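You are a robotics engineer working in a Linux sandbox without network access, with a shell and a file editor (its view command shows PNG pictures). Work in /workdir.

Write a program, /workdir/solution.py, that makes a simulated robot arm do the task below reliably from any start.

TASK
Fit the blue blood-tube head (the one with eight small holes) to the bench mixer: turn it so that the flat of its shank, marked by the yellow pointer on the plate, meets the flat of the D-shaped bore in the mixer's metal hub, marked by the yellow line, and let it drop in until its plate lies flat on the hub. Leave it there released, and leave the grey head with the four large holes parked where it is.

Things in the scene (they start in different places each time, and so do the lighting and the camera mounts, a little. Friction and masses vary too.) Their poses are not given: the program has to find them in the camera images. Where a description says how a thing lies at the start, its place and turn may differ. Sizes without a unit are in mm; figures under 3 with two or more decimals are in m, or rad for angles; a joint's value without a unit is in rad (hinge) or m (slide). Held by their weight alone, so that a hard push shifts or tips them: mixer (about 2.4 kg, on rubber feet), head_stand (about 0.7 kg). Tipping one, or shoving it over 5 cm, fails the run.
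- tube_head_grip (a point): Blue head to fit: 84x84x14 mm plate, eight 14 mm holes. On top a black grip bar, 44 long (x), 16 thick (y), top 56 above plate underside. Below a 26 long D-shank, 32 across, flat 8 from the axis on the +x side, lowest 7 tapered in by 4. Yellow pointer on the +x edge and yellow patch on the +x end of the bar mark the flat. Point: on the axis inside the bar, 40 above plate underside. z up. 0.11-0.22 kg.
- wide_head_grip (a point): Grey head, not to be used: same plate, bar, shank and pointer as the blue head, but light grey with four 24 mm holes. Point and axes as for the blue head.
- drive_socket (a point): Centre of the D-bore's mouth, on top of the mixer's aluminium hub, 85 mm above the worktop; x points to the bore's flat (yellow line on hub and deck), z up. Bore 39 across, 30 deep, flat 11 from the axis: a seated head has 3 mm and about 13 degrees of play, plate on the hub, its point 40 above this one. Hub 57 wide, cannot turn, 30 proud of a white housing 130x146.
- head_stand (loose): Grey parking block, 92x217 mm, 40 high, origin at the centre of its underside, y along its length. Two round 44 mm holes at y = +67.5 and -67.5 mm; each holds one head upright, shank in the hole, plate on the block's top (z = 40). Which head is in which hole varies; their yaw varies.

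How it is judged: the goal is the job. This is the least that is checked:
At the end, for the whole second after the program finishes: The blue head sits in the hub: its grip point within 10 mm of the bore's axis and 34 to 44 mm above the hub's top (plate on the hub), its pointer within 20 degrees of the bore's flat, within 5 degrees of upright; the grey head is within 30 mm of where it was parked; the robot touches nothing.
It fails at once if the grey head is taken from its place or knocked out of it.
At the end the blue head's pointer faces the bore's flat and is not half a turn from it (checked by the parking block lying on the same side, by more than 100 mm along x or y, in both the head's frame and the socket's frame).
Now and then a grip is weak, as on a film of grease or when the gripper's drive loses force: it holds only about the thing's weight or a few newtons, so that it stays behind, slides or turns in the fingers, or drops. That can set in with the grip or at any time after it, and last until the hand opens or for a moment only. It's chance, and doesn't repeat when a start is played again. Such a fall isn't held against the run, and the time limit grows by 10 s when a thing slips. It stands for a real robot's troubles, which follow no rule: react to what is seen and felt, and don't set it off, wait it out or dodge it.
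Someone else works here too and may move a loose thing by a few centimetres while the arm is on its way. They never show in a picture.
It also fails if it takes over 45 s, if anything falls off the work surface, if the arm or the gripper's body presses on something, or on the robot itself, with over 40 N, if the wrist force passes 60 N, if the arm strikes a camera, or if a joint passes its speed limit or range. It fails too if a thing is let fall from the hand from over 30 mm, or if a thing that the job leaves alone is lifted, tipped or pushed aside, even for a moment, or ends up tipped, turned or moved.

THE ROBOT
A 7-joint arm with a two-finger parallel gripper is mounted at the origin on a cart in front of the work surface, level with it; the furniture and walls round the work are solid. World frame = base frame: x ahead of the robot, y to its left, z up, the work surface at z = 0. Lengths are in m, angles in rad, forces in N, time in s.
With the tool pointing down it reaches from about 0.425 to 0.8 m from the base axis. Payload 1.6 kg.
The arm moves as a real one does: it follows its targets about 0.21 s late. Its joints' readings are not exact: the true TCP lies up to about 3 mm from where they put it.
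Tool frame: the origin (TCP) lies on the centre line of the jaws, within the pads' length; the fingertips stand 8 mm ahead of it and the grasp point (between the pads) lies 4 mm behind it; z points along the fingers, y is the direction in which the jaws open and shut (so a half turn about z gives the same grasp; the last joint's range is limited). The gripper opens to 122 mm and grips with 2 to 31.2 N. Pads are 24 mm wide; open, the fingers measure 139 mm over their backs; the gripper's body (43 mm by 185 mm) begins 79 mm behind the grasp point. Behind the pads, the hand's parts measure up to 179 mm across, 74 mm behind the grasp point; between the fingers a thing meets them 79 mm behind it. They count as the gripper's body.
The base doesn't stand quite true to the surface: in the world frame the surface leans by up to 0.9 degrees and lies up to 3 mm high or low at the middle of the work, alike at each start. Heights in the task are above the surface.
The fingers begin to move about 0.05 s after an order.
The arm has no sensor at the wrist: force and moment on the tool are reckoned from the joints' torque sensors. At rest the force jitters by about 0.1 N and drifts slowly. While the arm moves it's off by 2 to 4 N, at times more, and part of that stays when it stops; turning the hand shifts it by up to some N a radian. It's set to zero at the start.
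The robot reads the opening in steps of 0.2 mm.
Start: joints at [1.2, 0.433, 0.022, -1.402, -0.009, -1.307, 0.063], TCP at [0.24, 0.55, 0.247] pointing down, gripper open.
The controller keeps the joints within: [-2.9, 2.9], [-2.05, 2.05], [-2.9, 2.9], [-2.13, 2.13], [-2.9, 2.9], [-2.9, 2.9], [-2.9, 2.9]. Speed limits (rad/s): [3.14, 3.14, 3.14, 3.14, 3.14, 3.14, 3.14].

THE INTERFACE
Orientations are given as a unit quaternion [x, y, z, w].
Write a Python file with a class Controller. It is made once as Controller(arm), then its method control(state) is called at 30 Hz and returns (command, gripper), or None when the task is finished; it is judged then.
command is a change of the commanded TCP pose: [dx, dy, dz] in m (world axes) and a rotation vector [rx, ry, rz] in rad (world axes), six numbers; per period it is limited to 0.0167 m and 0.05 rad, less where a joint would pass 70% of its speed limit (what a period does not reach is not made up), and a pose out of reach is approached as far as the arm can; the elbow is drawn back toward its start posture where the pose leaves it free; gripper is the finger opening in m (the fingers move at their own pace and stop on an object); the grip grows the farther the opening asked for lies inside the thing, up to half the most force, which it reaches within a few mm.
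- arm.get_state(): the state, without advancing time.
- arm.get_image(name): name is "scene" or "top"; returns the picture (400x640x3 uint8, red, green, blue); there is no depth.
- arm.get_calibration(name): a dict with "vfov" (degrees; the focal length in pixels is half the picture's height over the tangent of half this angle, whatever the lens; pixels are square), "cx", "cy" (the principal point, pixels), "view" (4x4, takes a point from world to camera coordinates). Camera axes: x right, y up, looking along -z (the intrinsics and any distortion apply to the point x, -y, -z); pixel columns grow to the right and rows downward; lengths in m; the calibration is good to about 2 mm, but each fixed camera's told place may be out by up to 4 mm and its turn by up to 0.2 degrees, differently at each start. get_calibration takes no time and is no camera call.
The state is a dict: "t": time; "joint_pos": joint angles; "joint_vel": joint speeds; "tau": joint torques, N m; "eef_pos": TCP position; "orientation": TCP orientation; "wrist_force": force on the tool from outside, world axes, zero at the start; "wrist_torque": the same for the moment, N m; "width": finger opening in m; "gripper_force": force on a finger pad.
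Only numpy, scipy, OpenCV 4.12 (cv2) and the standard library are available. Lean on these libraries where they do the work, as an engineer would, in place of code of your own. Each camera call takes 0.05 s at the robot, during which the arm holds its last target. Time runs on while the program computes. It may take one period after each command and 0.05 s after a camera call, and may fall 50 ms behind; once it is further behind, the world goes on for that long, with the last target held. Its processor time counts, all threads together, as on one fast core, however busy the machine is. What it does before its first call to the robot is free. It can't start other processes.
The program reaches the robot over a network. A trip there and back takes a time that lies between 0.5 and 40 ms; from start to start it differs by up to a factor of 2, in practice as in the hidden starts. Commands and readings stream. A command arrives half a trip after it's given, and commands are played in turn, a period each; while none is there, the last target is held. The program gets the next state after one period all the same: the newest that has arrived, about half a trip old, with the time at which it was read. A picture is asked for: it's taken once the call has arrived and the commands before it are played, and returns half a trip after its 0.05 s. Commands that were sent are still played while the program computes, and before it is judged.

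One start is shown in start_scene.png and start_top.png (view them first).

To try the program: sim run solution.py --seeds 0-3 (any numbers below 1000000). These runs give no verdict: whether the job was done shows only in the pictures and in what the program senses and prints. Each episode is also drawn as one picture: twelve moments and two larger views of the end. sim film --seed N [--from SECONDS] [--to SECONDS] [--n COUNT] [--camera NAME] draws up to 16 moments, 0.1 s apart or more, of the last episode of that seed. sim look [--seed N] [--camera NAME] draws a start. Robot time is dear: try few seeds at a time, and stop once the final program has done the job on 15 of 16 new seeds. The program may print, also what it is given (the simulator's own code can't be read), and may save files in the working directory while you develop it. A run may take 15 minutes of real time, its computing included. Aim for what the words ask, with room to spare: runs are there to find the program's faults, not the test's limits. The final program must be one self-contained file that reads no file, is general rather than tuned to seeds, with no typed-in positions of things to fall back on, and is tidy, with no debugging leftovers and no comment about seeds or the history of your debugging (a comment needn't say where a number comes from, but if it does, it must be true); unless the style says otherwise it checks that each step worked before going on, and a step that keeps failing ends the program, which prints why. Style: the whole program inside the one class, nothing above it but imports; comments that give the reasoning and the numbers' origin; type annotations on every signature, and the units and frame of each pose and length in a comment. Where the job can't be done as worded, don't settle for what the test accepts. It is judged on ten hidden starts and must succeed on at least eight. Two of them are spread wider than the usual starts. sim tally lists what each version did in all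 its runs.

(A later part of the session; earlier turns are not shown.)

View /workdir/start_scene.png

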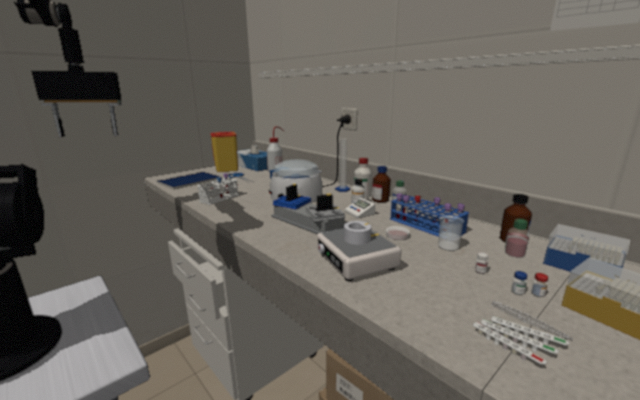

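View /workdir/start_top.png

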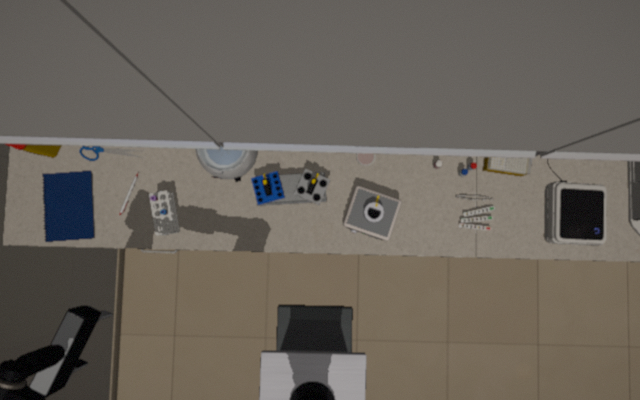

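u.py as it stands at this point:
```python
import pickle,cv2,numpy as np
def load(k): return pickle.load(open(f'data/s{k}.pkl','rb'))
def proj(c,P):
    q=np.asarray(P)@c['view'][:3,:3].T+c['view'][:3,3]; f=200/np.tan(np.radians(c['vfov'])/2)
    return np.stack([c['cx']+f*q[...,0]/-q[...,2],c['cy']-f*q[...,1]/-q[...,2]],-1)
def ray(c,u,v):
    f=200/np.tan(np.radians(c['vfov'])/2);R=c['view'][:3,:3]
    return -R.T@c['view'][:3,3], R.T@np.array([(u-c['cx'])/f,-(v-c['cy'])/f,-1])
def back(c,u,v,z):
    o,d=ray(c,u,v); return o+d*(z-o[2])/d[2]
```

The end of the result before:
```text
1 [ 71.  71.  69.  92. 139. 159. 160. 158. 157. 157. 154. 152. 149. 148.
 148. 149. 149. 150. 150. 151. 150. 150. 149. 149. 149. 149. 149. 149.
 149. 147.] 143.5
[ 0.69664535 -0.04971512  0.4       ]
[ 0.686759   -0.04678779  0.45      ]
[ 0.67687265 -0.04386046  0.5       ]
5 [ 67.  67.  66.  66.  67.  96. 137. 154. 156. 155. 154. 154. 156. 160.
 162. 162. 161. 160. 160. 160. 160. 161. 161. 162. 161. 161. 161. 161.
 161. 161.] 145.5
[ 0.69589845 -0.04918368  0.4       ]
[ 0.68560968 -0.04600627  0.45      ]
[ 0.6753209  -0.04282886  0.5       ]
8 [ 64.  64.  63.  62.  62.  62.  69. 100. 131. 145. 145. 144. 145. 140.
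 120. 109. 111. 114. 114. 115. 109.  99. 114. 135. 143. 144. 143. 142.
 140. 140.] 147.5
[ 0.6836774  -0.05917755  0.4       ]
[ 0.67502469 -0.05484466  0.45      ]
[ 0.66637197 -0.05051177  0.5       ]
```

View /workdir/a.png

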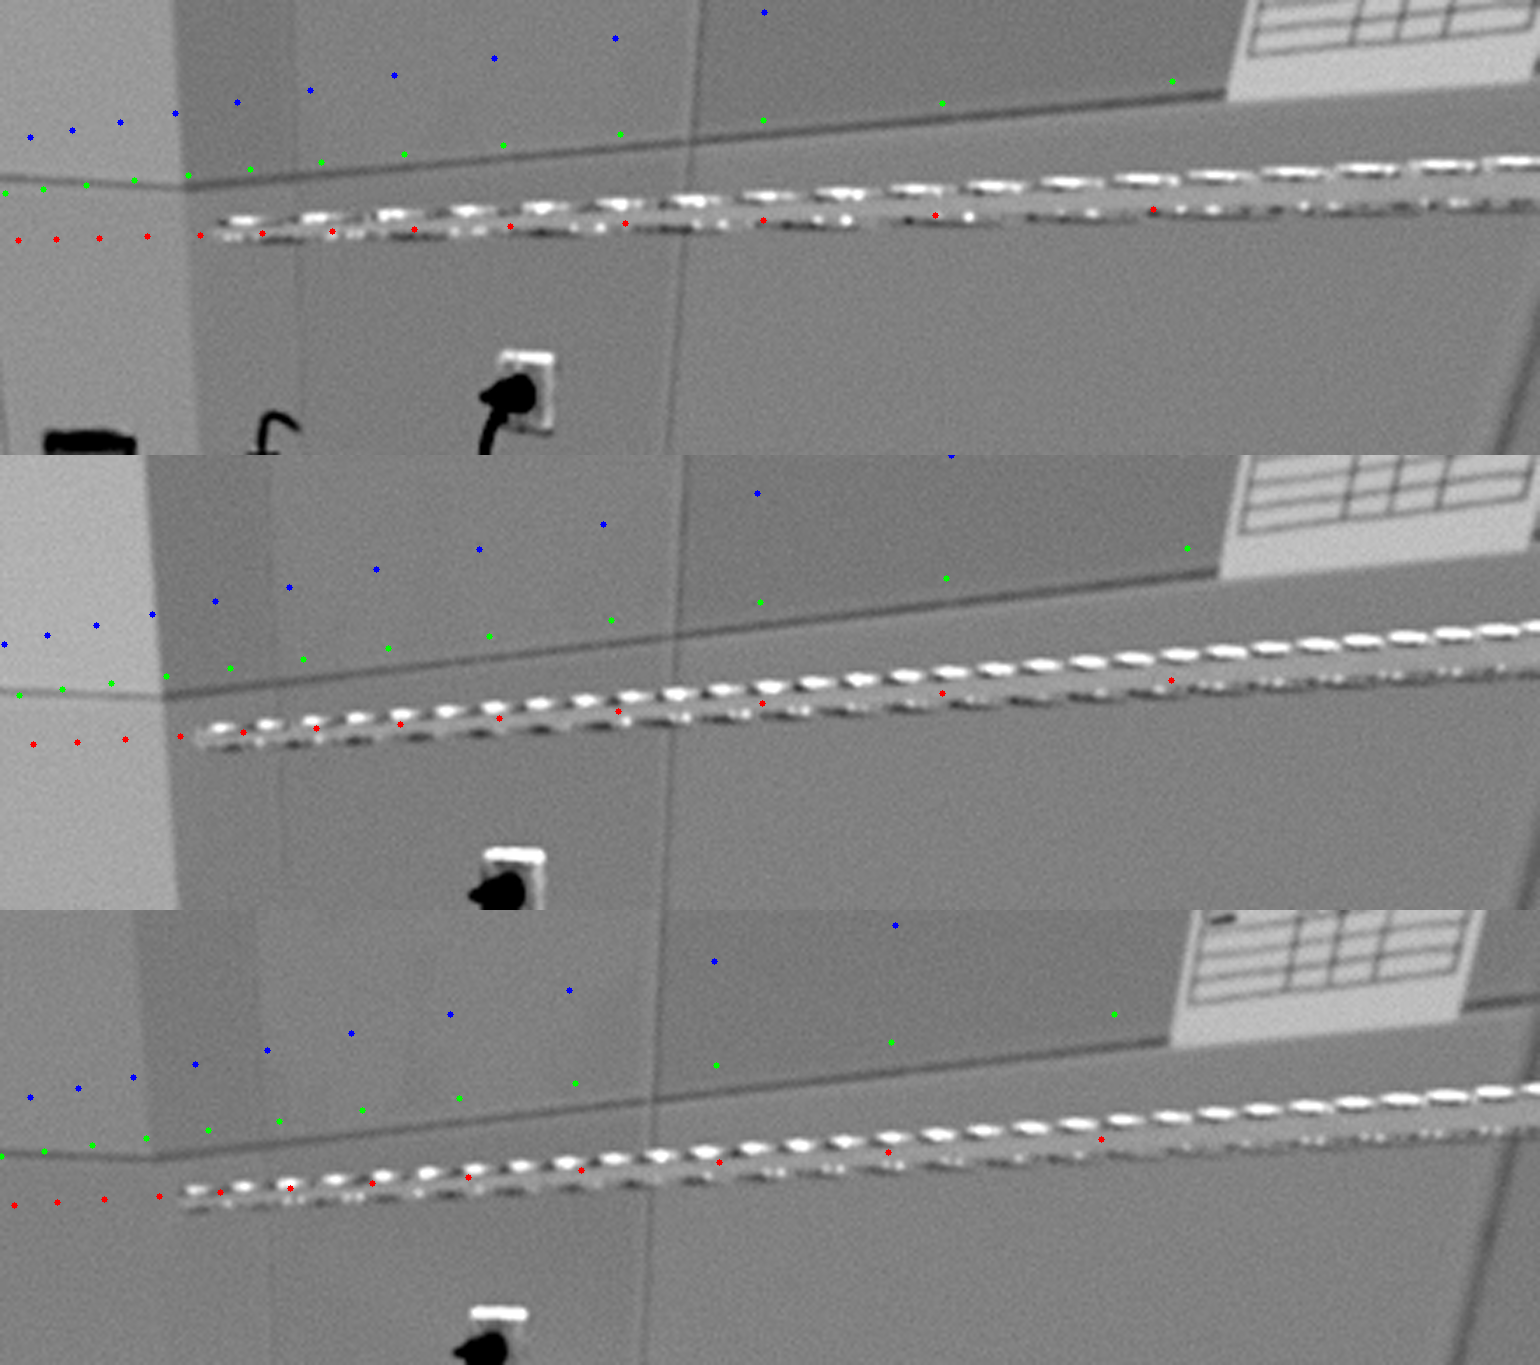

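```bash
cd /workdir; cat > v5.py <<'E'
from u import *
A=[];B=[]
for k in range(10):
    d=load(k);c=d['ctop']; t=np.mean(d['top'],0).mean(2)[:,340:350].mean(1); e=np.diff(t[135:175]); i=e.argmax()
    w=e[i-2:i+3]; up=135.5+(w*np.arange(i-2,i+3)).sum()/w.sum()
    o,r=ray(c,345,up); s=r[0]/r[2]; A.append([1,-s]);B.append(o[0]-s*o[2]); print(k,o,s)
x=np.linalg.lstsq(np.array(A),np.array(B),rcond=None);print(x)
c=load(0)['cscene']
for y in (0,.5,1): print(proj(c,[x[0][0],y,x[0][1]]))
E
python3 v5.py
```

```text
0 [0.50953601 0.02748542 1.38941905] -0.20260940369710445
1 [0.49629719 0.00960765 1.41325625] -0.21563763825187324
2 [0.51178667 0.0160235  1.3865894 ] -0.1913225721391507
3 [0.51178164 0.00903041 1.408603  ] -0.1899466148115494
4 [0.51356737 0.01450619 1.38407044] -0.1873455791018754
5 [0.48734921 0.01522113 1.41347943] -0.2241984745316226
6 [ 0.49601378 -0.0040045   1.4130594 ] -0.2122870387632545
7 [0.48626815 0.0225708  1.4033299 ] -0.23073792022519074
8 [0.51361061 0.02598427 1.38273633] -0.19161535999667748
9 [0.48368562 0.00929202 1.40948585] -0.2399855756239534
(array([0.61458741, 0.85646287]), array([3.62557839e-05]), np.int32(2), array([3.23034709, 0.05541236]))
[ 311.61469067 -213.92066911]
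[197.91139631 -99.83190161]
[146.21455421 -47.95979859]
```

```bash
cd /workdir; mkdir -p log; cat > ex.py <<'E'
import numpy as np, cv2, pickle, os
from scipy.spatial.transform import Rotation as Ro
def ray(c,u,v):
    f=200/np.tan(np.radians(c['vfov'])/2);R=c['view'][:3,:3]
    return -R.T@c['view'][:3,3], R.T@np.array([(u-c['cx'])/f,-(v-c['cy'])/f,-1])
def back(c,u,v,z):
    o,d=ray(c,u,v); return o+d*(z-o[2])/d[2]
def down(y): return Ro.from_euler('z',y)*Ro.from_euler('x',np.pi)
class Controller:
    def __init__(s,arm):
        s.arm=arm;s.g=s.job();s.log=[];s.pics=[];s.w=.06
        st=arm.get_state();s.p=st['eef_pos'].copy();s.R=Ro.from_quat(st['orientation'])
        s.cal={n:arm.get_calibration(n) for n in('top','scene')}
    def snap(s,tag):
        s.pics.append((tag,s.st,{n:s.arm.get_image(n) for n in s.cal}))
        print(tag,round(s.st['t'],2),np.round((s.st['eef_pos']-s.p)*1e3,1),np.round((Ro.from_quat(s.st['orientation'])*s.R.inv()).as_rotvec(),3),np.round(s.st['wrist_force'],1),s.st['width'],s.st['gripper_force'],np.round(s.st['joint_pos'],2))
    def control(s,st):
        s.st=st;s.log.append((st,s.p.copy(),s.w));r=next(s.g,None)
        if r is None: pickle.dump((s.cal,s.pics,s.log),open(f'/workdir/log/e{len(os.listdir("/workdir/log"))}.pkl','wb'))
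        return r
    def move(s,p,R,T,wait=.5):
        p0,R0=s.p.copy(),s.R;rv=(R*R0.inv()).as_rotvec();n=int(T*30);a0=0
        for i in range(1,n+1):
            t=i/n;a=t*t*(3-2*t);s.p=p0+(p-p0)*a;s.R=Ro.from_rotvec(rv*a)*R0
            yield np.r_[(p-p0)*(a-a0),rv*(a-a0)],s.w
            a0=a
        for i in range(int(wait*30)): yield np.zeros(6),s.w
    def job(s):
        s.snap('start');im=s.pics[0][2]['top'].astype(np.float32);c=s.cal['top']
        b=im[...,2]-(im[...,0]+im[...,1])/2
        m=np.zeros_like(b,np.uint8);m[165:250,200:400]=b[165:250,200:400]>35
        n,l,st,ce=cv2.connectedComponentsWithStats(m);i=1+st[1:,4].argmax();v,u=np.nonzero(l==i)
        P=np.array([back(c,a,b_,.054)[:2] for a,b_ in zip(u,v)],np.float32);(x,y),wh,a=cv2.minAreaRect(P);a=np.radians((a+45)%90-45)
        L=im.mean(2);dk=np.zeros_like(m);dk[165:250,345:450]=L[165:250,345:450]<65
        dk=cv2.morphologyEx(dk,cv2.MORPH_OPEN,np.ones((5,5)));v,u=np.nonzero(dk);p=back(c,u.mean(),v.mean(),.085)
        yy=np.zeros_like(m);v0,u0=int(v.mean()),int(u.mean());yy[v0-22:v0+22,u0-22:u0+22]=b[v0-22:v0+22,u0-22:u0+22]<-55
        v,u=np.nonzero(yy);q=back(c,u.mean(),v.mean(),.06);ah=np.arctan2(*(q-p)[1::-1]);p[:2]+=.003*np.array([np.cos(ah),np.sin(ah)])
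        print(x,y,a,p,ah)
        yield from s.move(np.array([x,y,.14]),down(a),2.2);s.snap('hover')
        yield from s.move(np.array([x,y,.073]),down(a),.8);s.snap('low')
        s.w=0
        yield from s.move(s.p,s.R,.5);s.snap('grip')
        yield from s.move(np.array([x,y,.16]),down(a),.9);s.snap('lift')
        yield from s.move(np.array([p[0],p[1],.16]),down(ah),1.5);s.snap('over')
        f0=s.st['wrist_force'][2]
        while s.st['wrist_force'][2]-f0<6 and s.p[2]>.11:
            s.p[2]-=.0007; yield np.array([0,0,-.0007,0,0,0]),s.w
        yield from s.move(s.p,s.R,.1);s.snap('in')
        s.w=.06
        yield from s.move(s.p,s.R,.3);s.snap('open')
        yield from s.move(s.p+[0,0,.08],s.R,.8);s.snap('up')
        yield from s.move(s.p+[-.12,.05,0],s.R,1);s.snap('away')
E
sim run ex.py --seeds 6-7; ls pics log
cat > v6.py <<'E'
from u import *
import sys
cal,pics,log=pickle.load(open(sys.argv[1],'rb'))
o=[]
for tag,st,ims in pics[1:]:
    r=[]
    for n in cal:
        u,v=proj(cal[n],st['eef_pos']-[0,0,.02]).astype(int)
        r.append(cv2.resize(cv2.getRectSubPix(ims[n],(100,100),(int(u),int(v))),None,fx=3,fy=3,interpolation=cv2.INTER_CUBIC))
    o.append(np.hstack(r))
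cv2.imwrite(sys.argv[2],np.vstack([np.hstack(o[i:i+3]) for i in (0,3,6)])[...,::-1])
E
python3 v6.py log/e0.pkl a.png; python3 v6.py log/e1.pkl b.png
```

View /workdir/a.png

View /workdir/b.png

```text
seed 6: ran (17.57 s)
  peaks (forces smoothed over 0.04 s; joint_speed as a share of its limit): {'wrist_N': 2.52, 'joint_speed': 0.2}
  printed:
    start 0.0 [0. 0. 0.] [0. 0. 0.] [0. 0. 0.] 0.12185700000000001 0.0 [ 1.2   0.43  0.03 -1.41 -0.01 -1.3   0.06]
    0.5501796007156372 0.0717080757021904 0.6316249783693465 [ 0.66982086 -0.21127524  0.085     ] -0.12552004338392525
    hover 2.82 [1.  2.1 3.6] [-0.    -0.007  0.004] [ 0.5 -0.9  0.6] 0.05994700000000001 0.0 [ 0.33  0.47 -0.19 -1.65  0.1  -1.03 -0.53]
    low 4.24 [1.6 1.5 3.5] [-0.001 -0.007  0.002] [ 0.8 -0.7 -0.2] 0.05994700000000001 0.0 [ 0.28  0.54 -0.12 -1.73  0.08 -0.88 -0.51]
    grip 5.37 [1.4 1.4 1.7] [-0.001 -0.006  0.002] [-0.1 -1.7 -0.9] 0.016006000000000003 15.599304735660553 [ 0.26  0.53 -0.09 -1.73  0.06 -0.87 -0.49]
    lift 6.89 [1.3 1.5 2.7] [-0.001 -0.006  0.002] [ 0.1 -0.9 -3. ] 0.016006000000000003 15.59993863105774 [ 0.24  0.43 -0.07 -1.64  0.03 -1.07 -0.47]
    over 9.02 [1.5 2.  3.3] [-0.005 -0.005  0.003] [ 0.4 -2.5 -0.4] 0.016006000000000003 15.600057542324066 [-0.2   0.71 -0.11 -1.16  0.07 -1.26 -0.18]
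    in 12.14 [2.5 1.3 3.3] [-0.006 -0.007  0.003] [ 1.1 -3.7  4. ] 0.016006000000000003 15.600129961967468 [-0.26  0.73  0.01 -1.25 -0.01 -1.16 -0.13]
    open 13.07 [1.2 1.9 1.5] [-0.005 -0.001  0.003] [ 1.9 -2.6  1.6] 0.05994700000000001 1.305017596532707 [-0.27  0.73  0.02 -1.25 -0.02 -1.16 -0.12]
    up 14.5 [1.4 1.5 2.6] [-0.005 -0.004  0.002] [ 1.2 -2.6 -0.9] 0.05994700000000001 0.0 [-0.28  0.67  0.05 -1.15 -0.04 -1.32 -0.11]
    away 16.13 [1.8 1.3 3.5] [-0.005 -0.004  0.002] [ 2.4 -3.  -0. ] 0.05994700000000001 0.0 [-0.22  0.42 -0.   -1.56 -0.   -1.15 -0.1 ]
seed 7: ran (17.51 s)
  peaks (forces smoothed over 0.04 s; joint_speed as a share of its limit): {'wrist_N': 14.53, 'joint_speed': 0.29}
  printed:
    start 0.0 [0. 0. 0.] [0. 0. 0.] [0. 0. 0.] 0.12185700000000001 0.0 [ 1.2   0.43  0.03 -1.41 -0.01 -1.3   0.06]
    0.6122170686721802 0.15813419222831726 -0.7243432646155914 [ 0.61331326 -0.1307024   0.085     ] -0.22577461382417977
    hover 2.83 [1.  2.2 2.7] [-0.007  0.001  0.004] [-1.6 -1.2  1.1] 0.05994700000000001 0.0 [ 0.48  0.64 -0.28 -1.39  0.17 -1.14  0.9 ]
    low 4.25 [1.4 1.4 2.7] [-0.007  0.001  0.002] [-2.  -3.1  0.1] 0.05994700000000001 0.0 [ 0.41  0.68 -0.16 -1.48  0.11 -1.    0.95]
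    grip 5.38 [1.4 1.5 3.3] [-0.007 -0.     0.002] [-2.1 -2.8 -1.3] 0.016006000000000003 15.531907081604004 [ 0.37  0.66 -0.1  -1.49  0.07 -0.99  0.98]
    lift 6.9 [1.3 1.5 2.7] [-0.007  0.     0.002] [-0.2 -2.5 -0.9] 0.016006000000000003 15.531900823116302 [ 0.34  0.57 -0.05 -1.41  0.02 -1.17  1.01]
    over 9.03 [1.  2.5 4.2] [-0.005 -0.004  0.002] [-0.7 -1.8 -1.7] 0.016006000000000003 15.531843602657318 [-0.17  0.54  0.03 -1.45 -0.02 -1.15  0.09]
    in 12.11 [ 0.7 -0.1  9.3] [-0.009 -0.005  0.   ] [-5.9 -2.3 13.2] 0.016006000000000003 15.608903467655182 [-0.16  0.58  0.02 -1.5  -0.02 -1.06  0.08]
    open 13.03 [2.3 4.2 3.1] [-0.004 -0.004  0.007] [-0.  -1.1  0.9] 0.05994700000000001 0.0 [-0.16  0.59  0.02 -1.5  -0.02 -1.05  0.08]
    up 14.46 [1.5 2.1 2.7] [-0.005 -0.003  0.003] [-0.8 -3.7 -1.4] 0.05994700000000001 0.0 [-0.17  0.52  0.03 -1.4  -0.02 -1.21  0.08]
    away 16.08 [1.8 1.5 3.4] [-0.006 -0.003  0.003] [-0.5 -2.4  1. ] 0.05994700000000001 0.0 [-0.07  0.29 -0.02 -1.76  0.   -1.09  0.13]
seed 6 drawn, picture: /workdir/pics/film_12_6.png
seed 7 drawn, picture: /workdir/pics/film_12_7.png
2 run
log:
e0.pkl
e1.pkl

pics:
film_12_6.png
film_12_7.png
```

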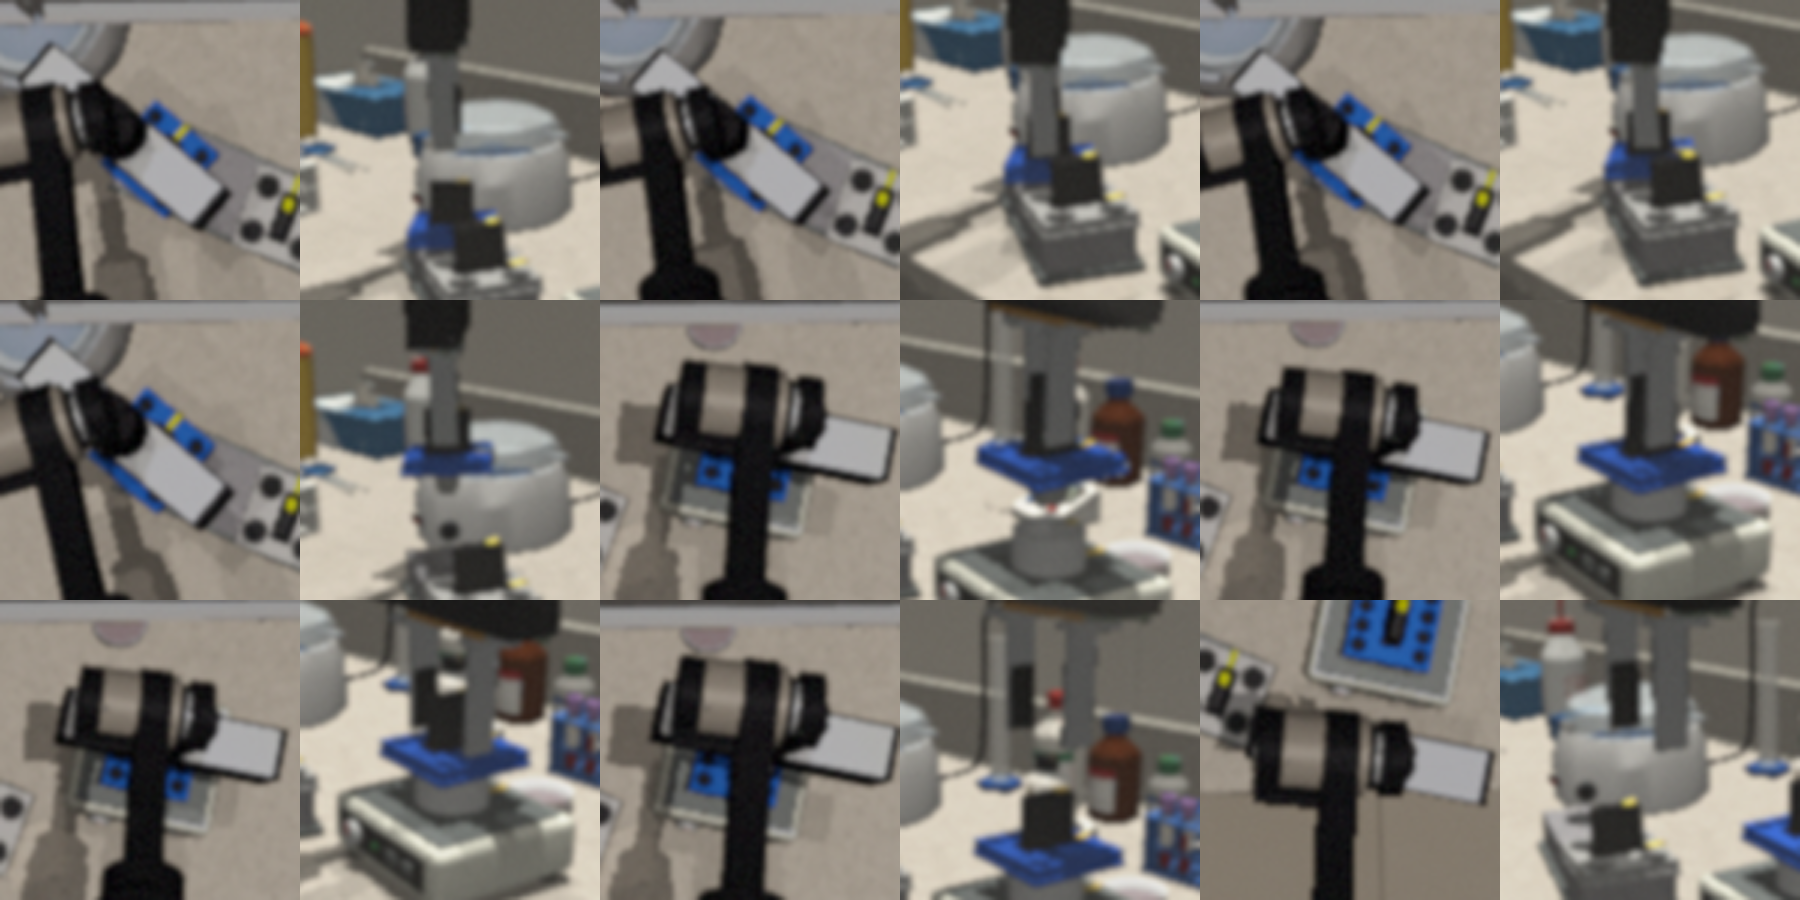

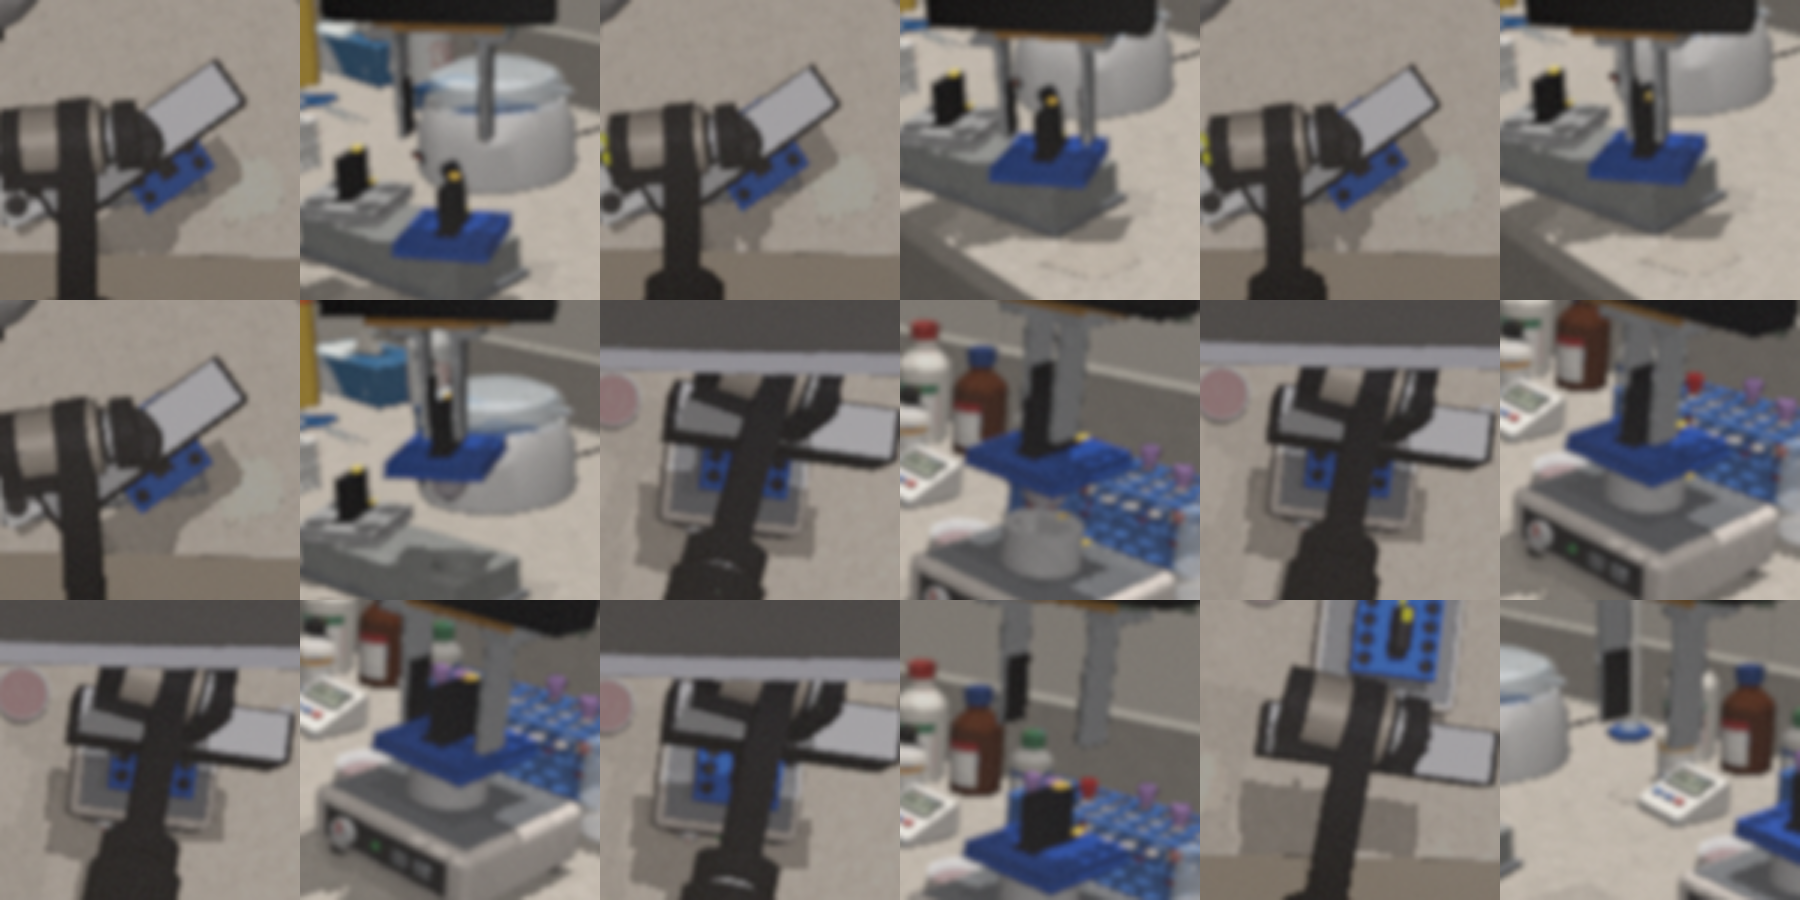

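View /workdir/pics/film_12_7.png

```bash
cd /workdir; python3 -c "
import pickle,numpy as np
np.set_printoptions(suppress=True,linewidth=200)
cal,pics,log=pickle.load(open('log/e0.pkl','rb'))
for st,p,w in log[::3]:
    print('%.2f'%st['t'],np.round(p*1e3,1),np.round((st['eef_pos']-p)*1e3,1),np.round(st['wrist_force'],1),np.round(st['wrist_torque'],2),round(st['width']*1e3,1),round(st['gripper_force'],1))
"
```

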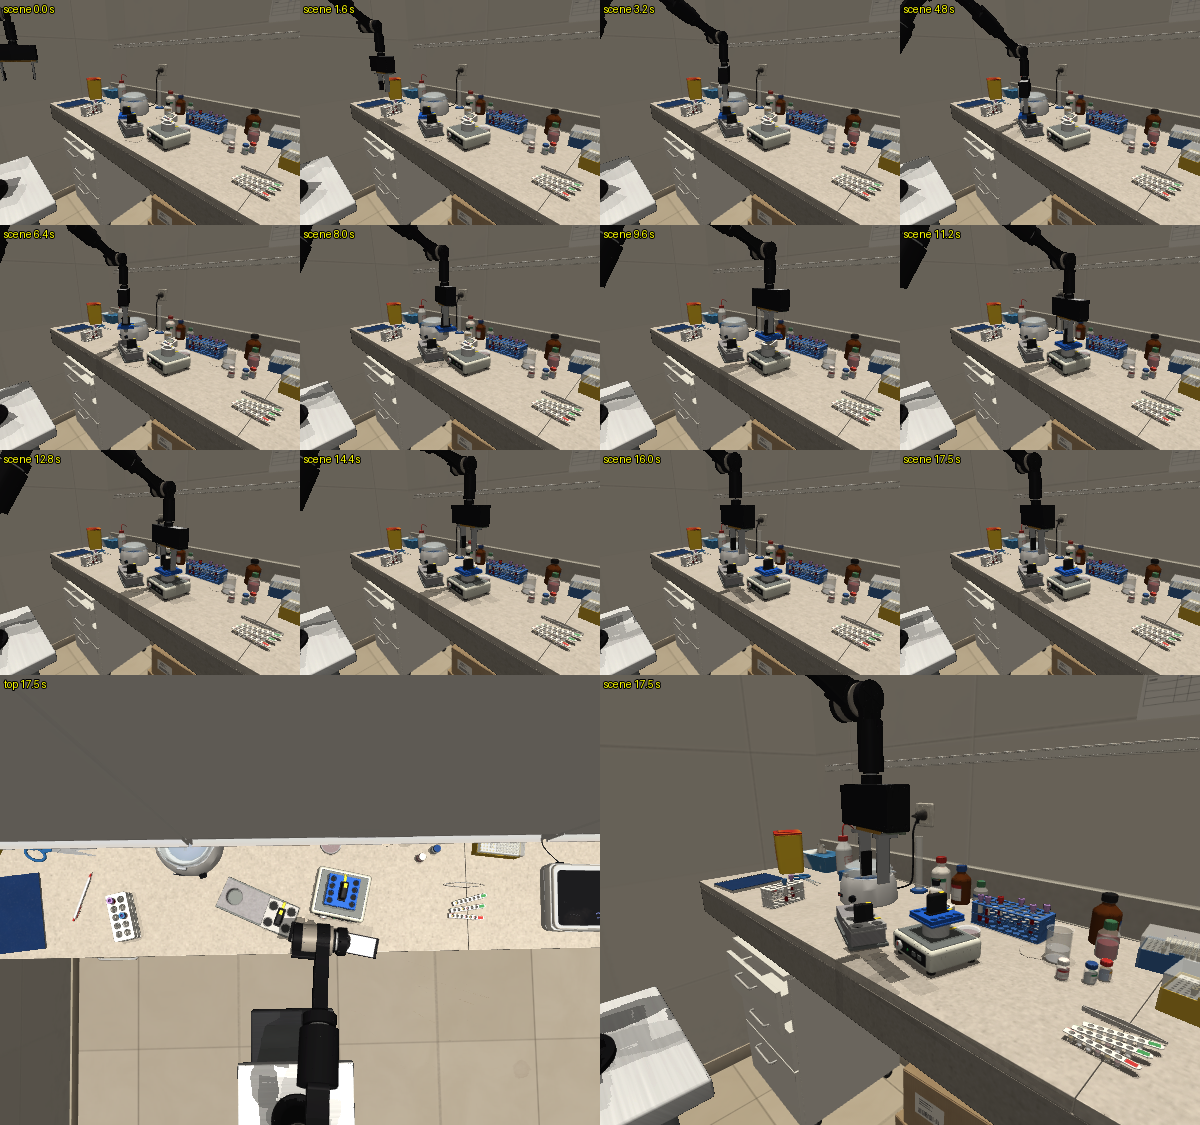

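```text
0.00 [238.1 548.6 243.1] [0. 0. 0.] [0. 0. 0.] [-0.    0.    0.01] 121.9 0.0
0.23 [240.3 546.2 242.5] [-2.2  2.3  0.8] [-0.1  0.2 -0. ] [0.03 0.01 0.  ] 118.7 0.0
0.33 [246.8 539.5 240.7] [-8.7  9.   2.8] [-0.1  0.3 -0.1] [ 0.04  0.02 -0.  ] 102.2 0.0
0.42 [257.  528.8 237.9] [-17.3  18.9   6.7] [-0.2  0.3 -0.4] [-0.02  0.01  0.01] 83.1 0.0
0.53 [270.7 514.5 234.2] [-27.9  28.6   9.3] [-1.1  1.5  1.1] [ 0.22  0.1  -0.  ] 64.9 0.0
0.62 [287.3 497.2 229.6] [-30.8  33.9  11.3] [-0.6  0.7 -1.1] [-0.01  0.06  0.03] 60.6 0.0
0.72 [306.4 477.3 224.3] [-34.9  39.4  13.1] [-1.2  2.2  0.8] [0.29 0.14 0.05] 60.1 0.0
0.82 [327.6 455.1 218.5] [-39.4  44.8  14.7] [-0.4  2.   0.7] [0.26 0.04 0.01] 59.9 0.0
0.93 [350.5 431.2 212.2] [-43.3  49.5  16. ] [-1.3  0.5  0.3] [0.07 0.14 0.08] 59.9 0.0
1.02 [374.7 406.  205.5] [-46.5  53.4  17.1] [-0.6  0.8 -0. ] [0.1  0.06 0.02] 59.9 0.0
1.12 [399.7 379.9 198.6] [-49.   56.2  18.2] [-0.2 -0.1 -0.9] [-0.06  0.03  0.  ] 59.9 0.0
1.23 [425.1 353.3 191.6] [-50.6  58.2  21.6] [ 0.3 -0.9  0. ] [-0.13 -0.01 -0.04] 59.9 0.0
1.32 [450.6 326.8 184.6] [-51.4  58.8  23.9] [ 0.1 -0.5  0.1] [-0.07 -0.   -0.03] 59.9 0.0
1.43 [475.6 300.7 177.7] [-51.5  58.9  24.2] [-1.2 -1.3  1.7] [-0.04  0.07  0.02] 59.9 0.0
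1.52 [499.8 275.5 171. ] [-51.3  57.3  22.8] [-1.2 -1.7 -0.2] [-0.24  0.19 -0.01] 59.9 0.0
1.62 [522.7 251.6 164.7] [-52.7  53.2  20.8] [-1.1 -1.6  0.8] [-0.12  0.06 -0.03] 59.9 0.0
1.73 [543.9 229.4 158.8] [-49.9  50.4  20.1] [-1.7 -2.9  0.4] [-0.3   0.18 -0.1 ] 59.9 0.0
1.82 [563.  209.5 153.6] [-45.1  46.3  19.2] [-0.8 -1.4 -0.6] [-0.17  0.13 -0.06] 59.9 0.0
1.93 [579.6 192.2 149. ] [-39.2  39.7  18.1] [-1.7 -0.6 -0.7] [-0.09  0.25  0.  ] 59.9 0.0
2.02 [593.2 177.9 145.2] [-33.   31.5  16.7] [-1.  -2.3  1. ] [-0.22  0.08 -0.1 ] 59.9 0.0
2.12 [603.5 167.2 142.4] [-27.2  25.7  14.9] [-2.4 -1.4  0. ] [-0.15  0.29 -0.05] 59.9 0.0
2.23 [610.  160.5 140.6] [-20.1  17.4  12.9] [-2.3 -3.  -0.8] [-0.33  0.32 -0.17] 59.9 0.0
2.33 [612.2 158.1 140. ] [-11.8   6.6  11.1] [-1.2 -3.1 -0.4] [-0.35  0.18 -0.18] 59.9 0.0
2.42 [612.2 158.1 140. ] [-4.5 -0.4  8.8] [-2.3 -2.1  0. ] [-0.22  0.29 -0.11] 59.9 0.0
2.52 [612.2 158.1 140. ] [-1.4  0.2  6.4] [-2.4 -1.5  0.5] [-0.17  0.25 -0.11] 59.9 0.0
2.62 [612.2 158.1 140. ] [0.  0.9 4.9] [-2.4 -1.3  0.4] [-0.14  0.26 -0.09] 59.9 0.0
2.73 [612.2 158.1 140. ] [0.5 1.6 3.9] [-1.6 -1.4  0.9] [-0.15  0.15 -0.08] 59.9 0.0
2.83 [612.2 158.1 140. ] [1.  2.2 2.7] [-1.6 -1.2  1.1] [-0.13  0.11 -0.08] 59.9 0.0
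3.05 [612.2 158.1 137.1] [2.4 2.4 3.8] [-1.4 -1.4  1. ] [-0.16  0.1  -0.1 ] 59.9 0.0
3.15 [612.2 158.1 129.5] [ 3.2  2.6 10.5] [-1.2 -1.4  0.7] [-0.16  0.13 -0.1 ] 59.9 0.0
3.25 [612.2 158.1 118.8] [ 2.7  2.2 17.7] [-0.9 -1.5  0.9] [-0.16  0.04 -0.09] 59.9 0.0
3.35 [612.2 158.1 106.5] [ 2.5  1.9 25.3] [-0.6 -2.   1. ] [-0.22  0.02 -0.13] 59.9 0.0
3.45 [612.2 158.1  94.2] [ 2.5  1.9 31.8] [-1.1 -2.5  1.4] [-0.28  0.07 -0.16] 59.9 0.0
3.55 [612.2 158.1  83.5] [ 2.5  1.7 32. ] [-1.9 -2.7  1.4] [-0.31  0.14 -0.18] 59.9 0.0
3.65 [612.2 158.1  75.9] [ 2.   1.8 26.8] [-2.3 -2.3  0.9] [-0.26  0.21 -0.16] 59.9 0.0
3.75 [612.2 158.1  73. ] [ 1.7  1.7 18.4] [-2.6 -3.4 -0.9] [-0.39  0.34 -0.22] 59.9 0.0
3.85 [612.2 158.1  73. ] [ 1.4  1.5 10.5] [-1.8 -3.1 -0.8] [-0.36  0.23 -0.2 ] 59.9 0.0
3.95 [612.2 158.1  73. ] [1.5 1.5 6.6] [-1.8 -2.8  0.1] [-0.32  0.19 -0.19] 59.9 0.0
4.05 [612.2 158.1  73. ] [1.6 1.5 4.8] [-1.8 -2.5 -0.2] [-0.27  0.22 -0.16] 59.9 0.0
4.15 [612.2 158.1  73. ] [1.6 1.5 3.7] [-1.9 -2.6  0.1] [-0.31  0.21 -0.17] 59.9 0.0
4.25 [612.2 158.1  73. ] [1.4 1.4 2.7] [-2.  -3.1  0.1] [-0.35  0.22 -0.2 ] 59.9 0.0
4.47 [612.2 158.1  73. ] [1.1 1.3 1.1] [-1.3 -2.7  0.2] [-0.32  0.14 -0.19] 56.8 0.0
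4.58 [612.2 158.1  73. ] [1.  1.3 0.5] [-1.6 -2.5  0.5] [-0.3   0.15 -0.17] 40.3 0.0
4.67 [612.2 158.1  73. ] [ 0.9  1.3 -0.1] [-1.4 -2.1  0.5] [-0.23  0.13 -0.14] 21.1 0.0
4.78 [612.2 158.1  73. ] [ 0.5  1.  -0.1] [-1.8 -2.8  0.4] [-0.31  0.14 -0.18] 16.0 15.5
4.88 [612.2 158.1  73. ] [ 0.8  1.5 -0.1] [-1.5 -2.5 -1. ] [-0.26  0.08 -0.18] 16.0 15.5
4.97 [612.2 158.1  73. ] [0.9 1.6 0.9] [-1.6 -2.8 -1.2] [-0.31  0.13 -0.19] 16.0 15.5
5.08 [612.2 158.1  73. ] [1.3 1.5 2. ] [-1.6 -2.9 -0.9] [-0.33  0.12 -0.2 ] 16.0 15.5
5.17 [612.2 158.1  73. ] [1.4 1.5 2.7] [-1.8 -2.7 -1. ] [-0.29  0.15 -0.17] 16.0 15.5
5.28 [612.2 158.1  73. ] [1.4 1.5 3.1] [-1.9 -2.8 -1.2] [-0.31  0.18 -0.18] 16.0 15.5
5.38 [612.2 158.1  73. ] [1.4 1.5 3.3] [-2.1 -2.8 -1.3] [-0.31  0.2  -0.19] 16.0 15.5
5.60 [612.2 158.1  76. ] [1.5 1.5 0.4] [-2.  -2.6 -1.5] [-0.3   0.2  -0.18] 16.0 15.5
5.70 [612.2 158.1  84. ] [ 1.6  1.6 -6.8] [-1.2 -2.6 -1.7] [-0.28  0.12 -0.18] 16.0 15.5
5.80 [612.2 158.1  95.6] [ -0.2   1.  -15.5] [-1. -2. -2.] [-0.21  0.11 -0.14] 16.0 15.5
5.90 [612.2 158.1 109.3] [ -2.5   0.2 -22.9] [-0.7 -2.2 -2.3] [-0.24  0.05 -0.13] 16.0 15.5
6.00 [612.2 158.1 123.7] [ -2.1   0.4 -25.9] [-1.5 -2.7 -2.5] [-0.31  0.18 -0.17] 16.0 15.5
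6.10 [612.2 158.1 137.4] [  1.1   1.3 -25.9] [-2.  -3.3 -1.8] [-0.37  0.22 -0.22] 16.0 15.5
6.20 [612.2 158.1 149. ] [  1.9   1.6 -23.4] [-1.9 -1.5 -2.7] [-0.17  0.3  -0.1 ] 16.0 15.5
6.30 [612.2 158.1 157. ] [  1.7   1.5 -18.5] [-2.3 -2.6 -1.6] [-0.3   0.26 -0.18] 16.0 15.5
6.40 [612.2 158.1 160. ] [  1.8   1.6 -10.5] [-2.3 -2.2 -1.2] [-0.24  0.24 -0.14] 16.0 15.5
6.50 [612.2 158.1 160. ] [ 1.8  1.6 -3. ] [-1.4 -2.6 -0.5] [-0.29  0.1  -0.16] 16.0 15.5
6.60 [612.2 158.1 160. ] [1.6 1.5 0.5] [-1.  -2.9 -0.4] [-0.33  0.03 -0.19] 16.0 15.5
6.70 [612.2 158.1 160. ] [1.3 1.5 1.8] [-0.3 -2.4 -0.6] [-0.27 -0.05 -0.15] 16.0 15.5
6.80 [612.2 158.1 160. ] [1.3 1.5 2.4] [-0.4 -2.6 -0.9] [-0.3  -0.02 -0.17] 16.0 15.5
6.90 [612.2 158.1 160. ] [1.3 1.5 2.7] [-0.2 -2.5 -0.9] [-0.29 -0.05 -0.16] 16.0 15.5
7.12 [612.2 154.5 160. ] [1.6 5.2 3.3] [-0.4 -2.9 -0.9] [-0.32 -0.02 -0.19] 16.0 15.5
7.22 [612.3 144.1 160. ] [ 1.9 15.2  3.8] [-0.7 -2.5 -0.7] [-0.29  0.01 -0.17] 16.0 15.5
7.33 [612.3 128.1 160. ] [ 2.8 29.5  5.3] [-0.7 -1.3 -0.8] [-0.16  0.03 -0.1 ] 16.0 15.5
7.42 [612.4 107.5 160. ] [ 2.1 44.2  5.4] [-1.1  0.1 -0.4] [ 0.    0.02 -0.07] 16.0 15.5
7.53 [612.5  83.3 160. ] [ 2.9 50.1  5.3] [-1.5 -2.1 -1.7] [-0.25  0.17 -0.14] 16.0 15.5
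7.62 [612.6  56.5 160. ] [ 3.3 57.2  5.5] [-0.2 -1.1 -1.3] [-0.14  0.   -0.11] 16.0 15.5
7.72 [612.7  28.1 160. ] [ 3.7 62.4  5.5] [-2.  -0.6 -1.3] [-0.07  0.17 -0.04] 16.0 15.5
7.83 [612.8  -0.7 160. ] [ 4.1 64.9  5.7] [-0.8 -1.2 -2.2] [-0.14  0.1  -0.08] 16.0 15.5
7.92 [612.9 -29.  160. ] [ 4.4 65.5  5.7] [-1.9 -1.4 -2.4] [-0.16  0.25 -0.07] 16.0 15.5
8.03 [613.  -55.8 160. ] [ 4.7 63.9  5.8] [-0.1 -2.2 -1.7] [-0.22  0.02 -0.13] 16.0 15.5
8.12 [613.1 -80.  160. ] [ 4.8 59.6  5.7] [-1.9 -1.9 -2.4] [-0.24  0.27 -0.08] 16.0 15.5
8.22 [ 613.2 -100.7  160. ] [ 3.5 51.8  5.4] [-0.3 -2.8 -2.7] [-0.35  0.12 -0.17] 16.0 15.5
8.32 [ 613.3 -116.7  160. ] [ 0.6 39.4  5.7] [-0.7 -4.3 -1.2] [-0.46  0.02 -0.16] 16.0 15.5
8.43 [ 613.3 -127.   160. ] [-1.6 30.3  8. ] [-1.3 -1.9 -1.7] [-0.21  0.15 -0.09] 16.0 15.5
8.53 [ 613.3 -130.7  160. ] [-1.  18.7  9.8] [-0.4 -2.5 -1. ] [-0.28  0.01 -0.13] 16.0 15.5
8.62 [ 613.3 -130.7  160. ] [-1.2  7.3 10.3] [-1.  -3.1 -1.4] [-0.33  0.11 -0.12] 16.0 15.5
8.72 [ 613.3 -130.7  160. ] [-0.8  3.2  9.1] [-0.4 -2.4 -1.4] [-0.27  0.05 -0.12] 16.0 15.5
8.82 [ 613.3 -130.7  160. ] [-0.1  2.8  6.9] [-0.7 -2.1 -2.2] [-0.24  0.1  -0.09] 16.0 15.5
8.93 [ 613.3 -130.7  160. ] [0.6 2.5 5.3] [-0.6 -2.3 -2.1] [-0.28  0.1  -0.12] 16.0 15.5
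9.03 [ 613.3 -130.7  160. ] [1.  2.5 4.2] [-0.7 -1.8 -1.7] [-0.21  0.07 -0.08] 16.0 15.5
9.24 [ 613.3 -130.7  157.9] [1.5 2.4 5.4] [-0.9 -1.7 -1.7] [-0.19  0.1  -0.08] 16.0 15.5
9.34 [ 613.3 -130.7  155.8] [2.  2.2 7. ] [-1.1 -2.  -2.1] [-0.24  0.15 -0.08] 16.0 15.5
9.44 [ 613.3 -130.7  153.7] [2.9 2.2 8.2] [-1.5 -2.  -1.8] [-0.23  0.18 -0.07] 16.0 15.5
9.54 [ 613.3 -130.7  151.6] [4.  2.  9.3] [-1.9 -1.6 -1.5] [-0.18  0.2  -0.04] 16.0 15.5
9.64 [ 613.3 -130.7  149.5] [4.7 1.9 9.6] [-1.3 -1.3 -0.6] [-0.11  0.1  -0.04] 16.0 15.5
9.74 [ 613.3 -130.7  147.4] [3.8 2.1 8.8] [-1.8 -2.5 -1. ] [-0.24  0.17 -0.09] 16.0 15.5
9.84 [ 613.3 -130.7  145.3] [2.7 2.1 8.3] [-0.9 -2.5 -0.7] [-0.25  0.03 -0.12] 16.0 15.5
9.94 [ 613.3 -130.7  143.2] [2.1 1.4 8.1] [-0.5 -2.1 -0.5] [-0.21 -0.02 -0.11] 16.0 15.5
10.04 [ 613.3 -130.7  141.1] [1.8 1.1 8. ] [-0.1 -1.8 -0.2] [-0.16 -0.08 -0.1 ] 16.0 15.5
10.14 [ 613.3 -130.7  139. ] [1.6 1.  7.9] [-0.8 -1.6 -0.7] [-0.14  0.02 -0.07] 16.0 15.5
10.24 [ 613.3 -130.7  136.9] [1.5 0.8 7.9] [-0.6 -1.7 -1.5] [-0.19  0.06 -0.08] 16.0 15.5
10.34 [ 613.3 -130.7  134.8] [1.4 0.7 7.9] [-0.6 -2.1 -1.4] [-0.22  0.04 -0.11] 16.0 15.5
10.44 [ 613.3 -130.7  132.7] [1.3 0.5 7.9] [-1.  -1.7 -1.1] [-0.2   0.09 -0.07] 16.0 15.5
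10.54 [ 613.3 -130.7  130.6] [ 0.4 -0.   8. ] [-1.3 -1.5 -0.9] [-0.2   0.18 -0.05] 16.0 15.5
10.64 [ 613.3 -130.7  128.5] [ 0.3 -0.3  7.7] [-1.1 -1.9 -1.2] [-0.24  0.17 -0.08] 16.0 15.5
10.74 [ 613.3 -130.7  126.4] [ 0.4 -0.2  7.7] [-1.6 -2.6 -1. ] [-0.35  0.28 -0.1 ] 16.0 15.5
10.84 [ 613.3 -130.7  124.3] [ 0.4 -0.2  7.8] [-2.  -2.6 -0.4] [-0.35  0.31 -0.09] 16.0 15.5
10.94 [ 613.3 -130.7  122.2] [ 0.4 -0.2  7.8] [-1.7 -2.7 -0. ] [-0.38  0.31 -0.09] 16.0 15.5
11.04 [ 613.3 -130.7  120.1] [ 0.4 -0.2  7.8] [-2.  -2.3 -0.6] [-0.35  0.38 -0.06] 16.0 15.5
11.14 [ 613.3 -130.7  118. ] [ 0.5 -0.1  7.8] [-2.1 -2.7 -0.5] [-0.4   0.45 -0.09] 16.0 15.5
11.24 [ 613.3 -130.7  115.9] [ 0.5 -0.1  7.8] [-2.3 -2.8 -0.4] [-0.41  0.49 -0.12] 16.0 15.5
11.34 [ 613.3 -130.7  113.8] [ 0.5 -0.1  7.8] [-2.  -3.8 -0.1] [-0.54  0.5  -0.19] 16.0 15.5
11.44 [ 613.3 -130.7  111.7] [ 0.6 -0.1  8.1] [-2.1 -3.7  2. ] [-0.57  0.56 -0.25] 16.0 15.6
11.54 [ 613.3 -130.7  110.3] [ 0.7 -0.   9.4] [-3.7 -3.1  6.5] [-0.46  0.92 -0.26] 16.0 15.6
11.64 [ 613.3 -130.7  110.3] [ 0.7 -0.   9.3] [-5.  -2.5 11. ] [-0.33  1.17 -0.27] 16.0 15.6
11.74 [ 613.3 -130.7  110.3] [ 0.8 -0.1  9.3] [-5.5 -2.3 12. ] [-0.3   1.26 -0.26] 16.0 15.6
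11.84 [ 613.3 -130.7  110.3] [ 0.7 -0.1  9.3] [-5.8 -2.4 12.8] [-0.31  1.34 -0.27] 16.0 15.6
11.94 [ 613.3 -130.7  110.3] [ 0.8 -0.   9.3] [-5.9 -2.4 13. ] [-0.29  1.37 -0.26] 16.0 15.6
12.04 [ 613.3 -130.7  110.3] [ 0.8 -0.   9.3] [-5.9 -2.3 13. ] [-0.28  1.38 -0.27] 16.0 15.6
12.27 [ 613.3 -130.7  110.3] [ 0.7 -0.   9.3] [-5.9 -2.4 13.1] [-0.3   1.37 -0.28] 16.0 15.6
12.37 [ 613.3 -130.7  110.3] [7.8 2.3 5.4] [ 1.6 -4.5  0.1] [-0.42 -0.13 -0.17] 23.9 0.0
12.47 [ 613.3 -130.7  110.3] [ 5.1 10.3  3.9] [-1.4 -3.2  0.7] [-0.36  0.13 -0.16] 42.0 0.0
12.57 [ 613.3 -130.7  110.3] [6.3 9.6 3.4] [-0.5 -1.5 -0.4] [-0.17  0.09 -0.05] 57.1 0.0
12.67 [ 613.3 -130.7  110.3] [3.6 3.7 3.2] [ 0.4 -0.3  0.5] [-0.02 -0.08 -0.03] 59.6 0.0
12.77 [ 613.3 -130.7  110.3] [2.1 1.6 3.3] [ 0.2 -0.4  1.1] [-0.01 -0.08 -0.02] 59.9 0.0
12.87 [ 613.3 -130.7  110.3] [2.2 3.8 3.1] [ 0.4 -1.   0.4] [-0.12 -0.08 -0.08] 59.9 0.0
12.97 [ 613.3 -130.7  110.3] [2.4 4.4 3.1] [ 0.1 -1.2  0.7] [-0.11 -0.05 -0.08] 59.9 0.0
13.19 [ 613.3 -130.7  110.7] [1.8 2.7 2.7] [ 0.4 -1.1  1.1] [-0.09 -0.1  -0.08] 59.9 0.0
13.29 [ 613.3 -130.7  116.2] [ 1.3  1.6 -2.8] [ 0.6 -1.1  1.2] [-0.08 -0.13 -0.09] 59.9 0.0
13.39 [ 613.3 -130.7  126.7] [  0.1   0.6 -13.3] [ 0.3 -1.2  0.8] [-0.11 -0.08 -0.07] 59.9 0.0
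13.49 [ 613.3 -130.7  140.4] [ -2.6  -0.2 -26. ] [ 0.7 -1.8  0.3] [-0.17 -0.15 -0.11] 59.9 0.0
13.59 [ 613.3 -130.7  155.3] [ -2.2   0.5 -31.4] [-0.2 -2.5 -1.3] [-0.32  0.06 -0.14] 59.9 0.0
13.69 [ 613.3 -130.7  169.6] [  0.3  -0.3 -30.3] [-1.1 -2.6 -1. ] [-0.32  0.21 -0.11] 59.9 0.0
13.79 [ 613.3 -130.7  181.3] [  0.7  -0.9 -26.2] [-0.5 -2.2 -0. ] [-0.24  0.07 -0.11] 59.9 0.0
13.89 [ 613.3 -130.7  188.7] [  1.1  -0.8 -19. ] [-1.1 -2.6 -0.5] [-0.33  0.18 -0.11] 59.9 0.0
13.99 [ 613.3 -130.7  190.3] [ 1.6  0.5 -9.1] [-0.2 -1.6 -1.5] [-0.24  0.13 -0.09] 59.9 0.0
14.09 [ 613.3 -130.7  190.3] [ 1.7  1.  -2. ] [ 0.4 -2.5 -1.5] [-0.34  0.06 -0.16] 59.9 0.0
14.19 [ 613.3 -130.7  190.3] [1.5 1.6 0.9] [-0.7 -3.4 -1.3] [-0.42  0.18 -0.17] 59.9 0.0
14.29 [ 613.3 -130.7  190.3] [1.4 1.9 2. ] [-1.  -3.4 -1.2] [-0.43  0.19 -0.17] 59.9 0.0
14.39 [ 613.3 -130.7  190.3] [1.4 2.  2.5] [-1.1 -3.7 -1.3] [-0.47  0.21 -0.19] 59.9 0.0
14.62 [ 612.9 -130.5  190.3] [1.8 1.5 3.1] [-1.1 -3.6 -1.7] [-0.46  0.23 -0.16] 59.9 0.0
14.72 [ 607.5 -128.3  190.3] [ 7.2 -0.9  3.3] [-1.  -3.6 -1.9] [-0.47  0.22 -0.18] 59.9 0.0
14.82 [ 596.8 -123.8  190.3] [18.1 -5.4  5.2] [-0.  -4.1 -1.1] [-0.52  0.13 -0.2 ] 59.9 0.0
14.92 [ 582.2 -117.7  190.3] [26.5 -9.8  5.3] [ 1.2 -4.4 -0.1] [-0.5  -0.09 -0.28] 59.9 0.0
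15.02 [ 565.2 -110.7  190.3] [ 33.  -11.7   4.6] [ 0.5 -3.8 -0.7] [-0.46 -0.   -0.23] 59.9 0.0
15.12 [ 547.3 -103.2  190.3] [ 37.7 -13.6   5. ] [ 0.9 -3.2 -0.1] [-0.37 -0.07 -0.2 ] 59.9 0.0
15.22 [529.9 -95.9 190.3] [ 39.5 -14.1   5.5] [ 0.  -3.4 -0.5] [-0.39  0.06 -0.2 ] 59.9 0.0
15.32 [514.4 -89.5 190.3] [ 38.4 -13.4   5.9] [ 1.  -3.4  0.6] [-0.37 -0.14 -0.24] 59.9 0.0
15.42 [502.2 -84.4 190.3] [ 34.  -11.5   6.2] [-0.5 -2.6 -0.5] [-0.32  0.09 -0.15] 59.9 0.0
15.52 [494.8 -81.3 190.3] [24.8 -8.2  6.5] [-1.2 -2.4  0.5] [-0.27  0.1  -0.14] 59.9 0.0
15.62 [493.3 -80.7 190.3] [14.8 -4.   6.6] [-1.2 -3.1  0.2] [-0.35  0.11 -0.16] 59.9 0.0
15.72 [493.3 -80.7 190.3] [ 7.9 -0.7  6. ] [-0.6 -3.5  0.7] [-0.38  0.02 -0.2 ] 59.9 0.0
15.82 [493.3 -80.7 190.3] [4.4 1.1 4.9] [-0.6 -2.1  0.4] [-0.23  0.04 -0.11] 59.9 0.0
15.92 [493.3 -80.7 190.3] [2.8 1.5 4.1] [-0.4 -1.8  0.6] [-0.17  0.02 -0.09] 59.9 0.0
16.02 [493.3 -80.7 190.3] [2.  1.5 3.6] [-0.4 -2.   0.9] [-0.21 -0.01 -0.11] 59.9 0.0
```

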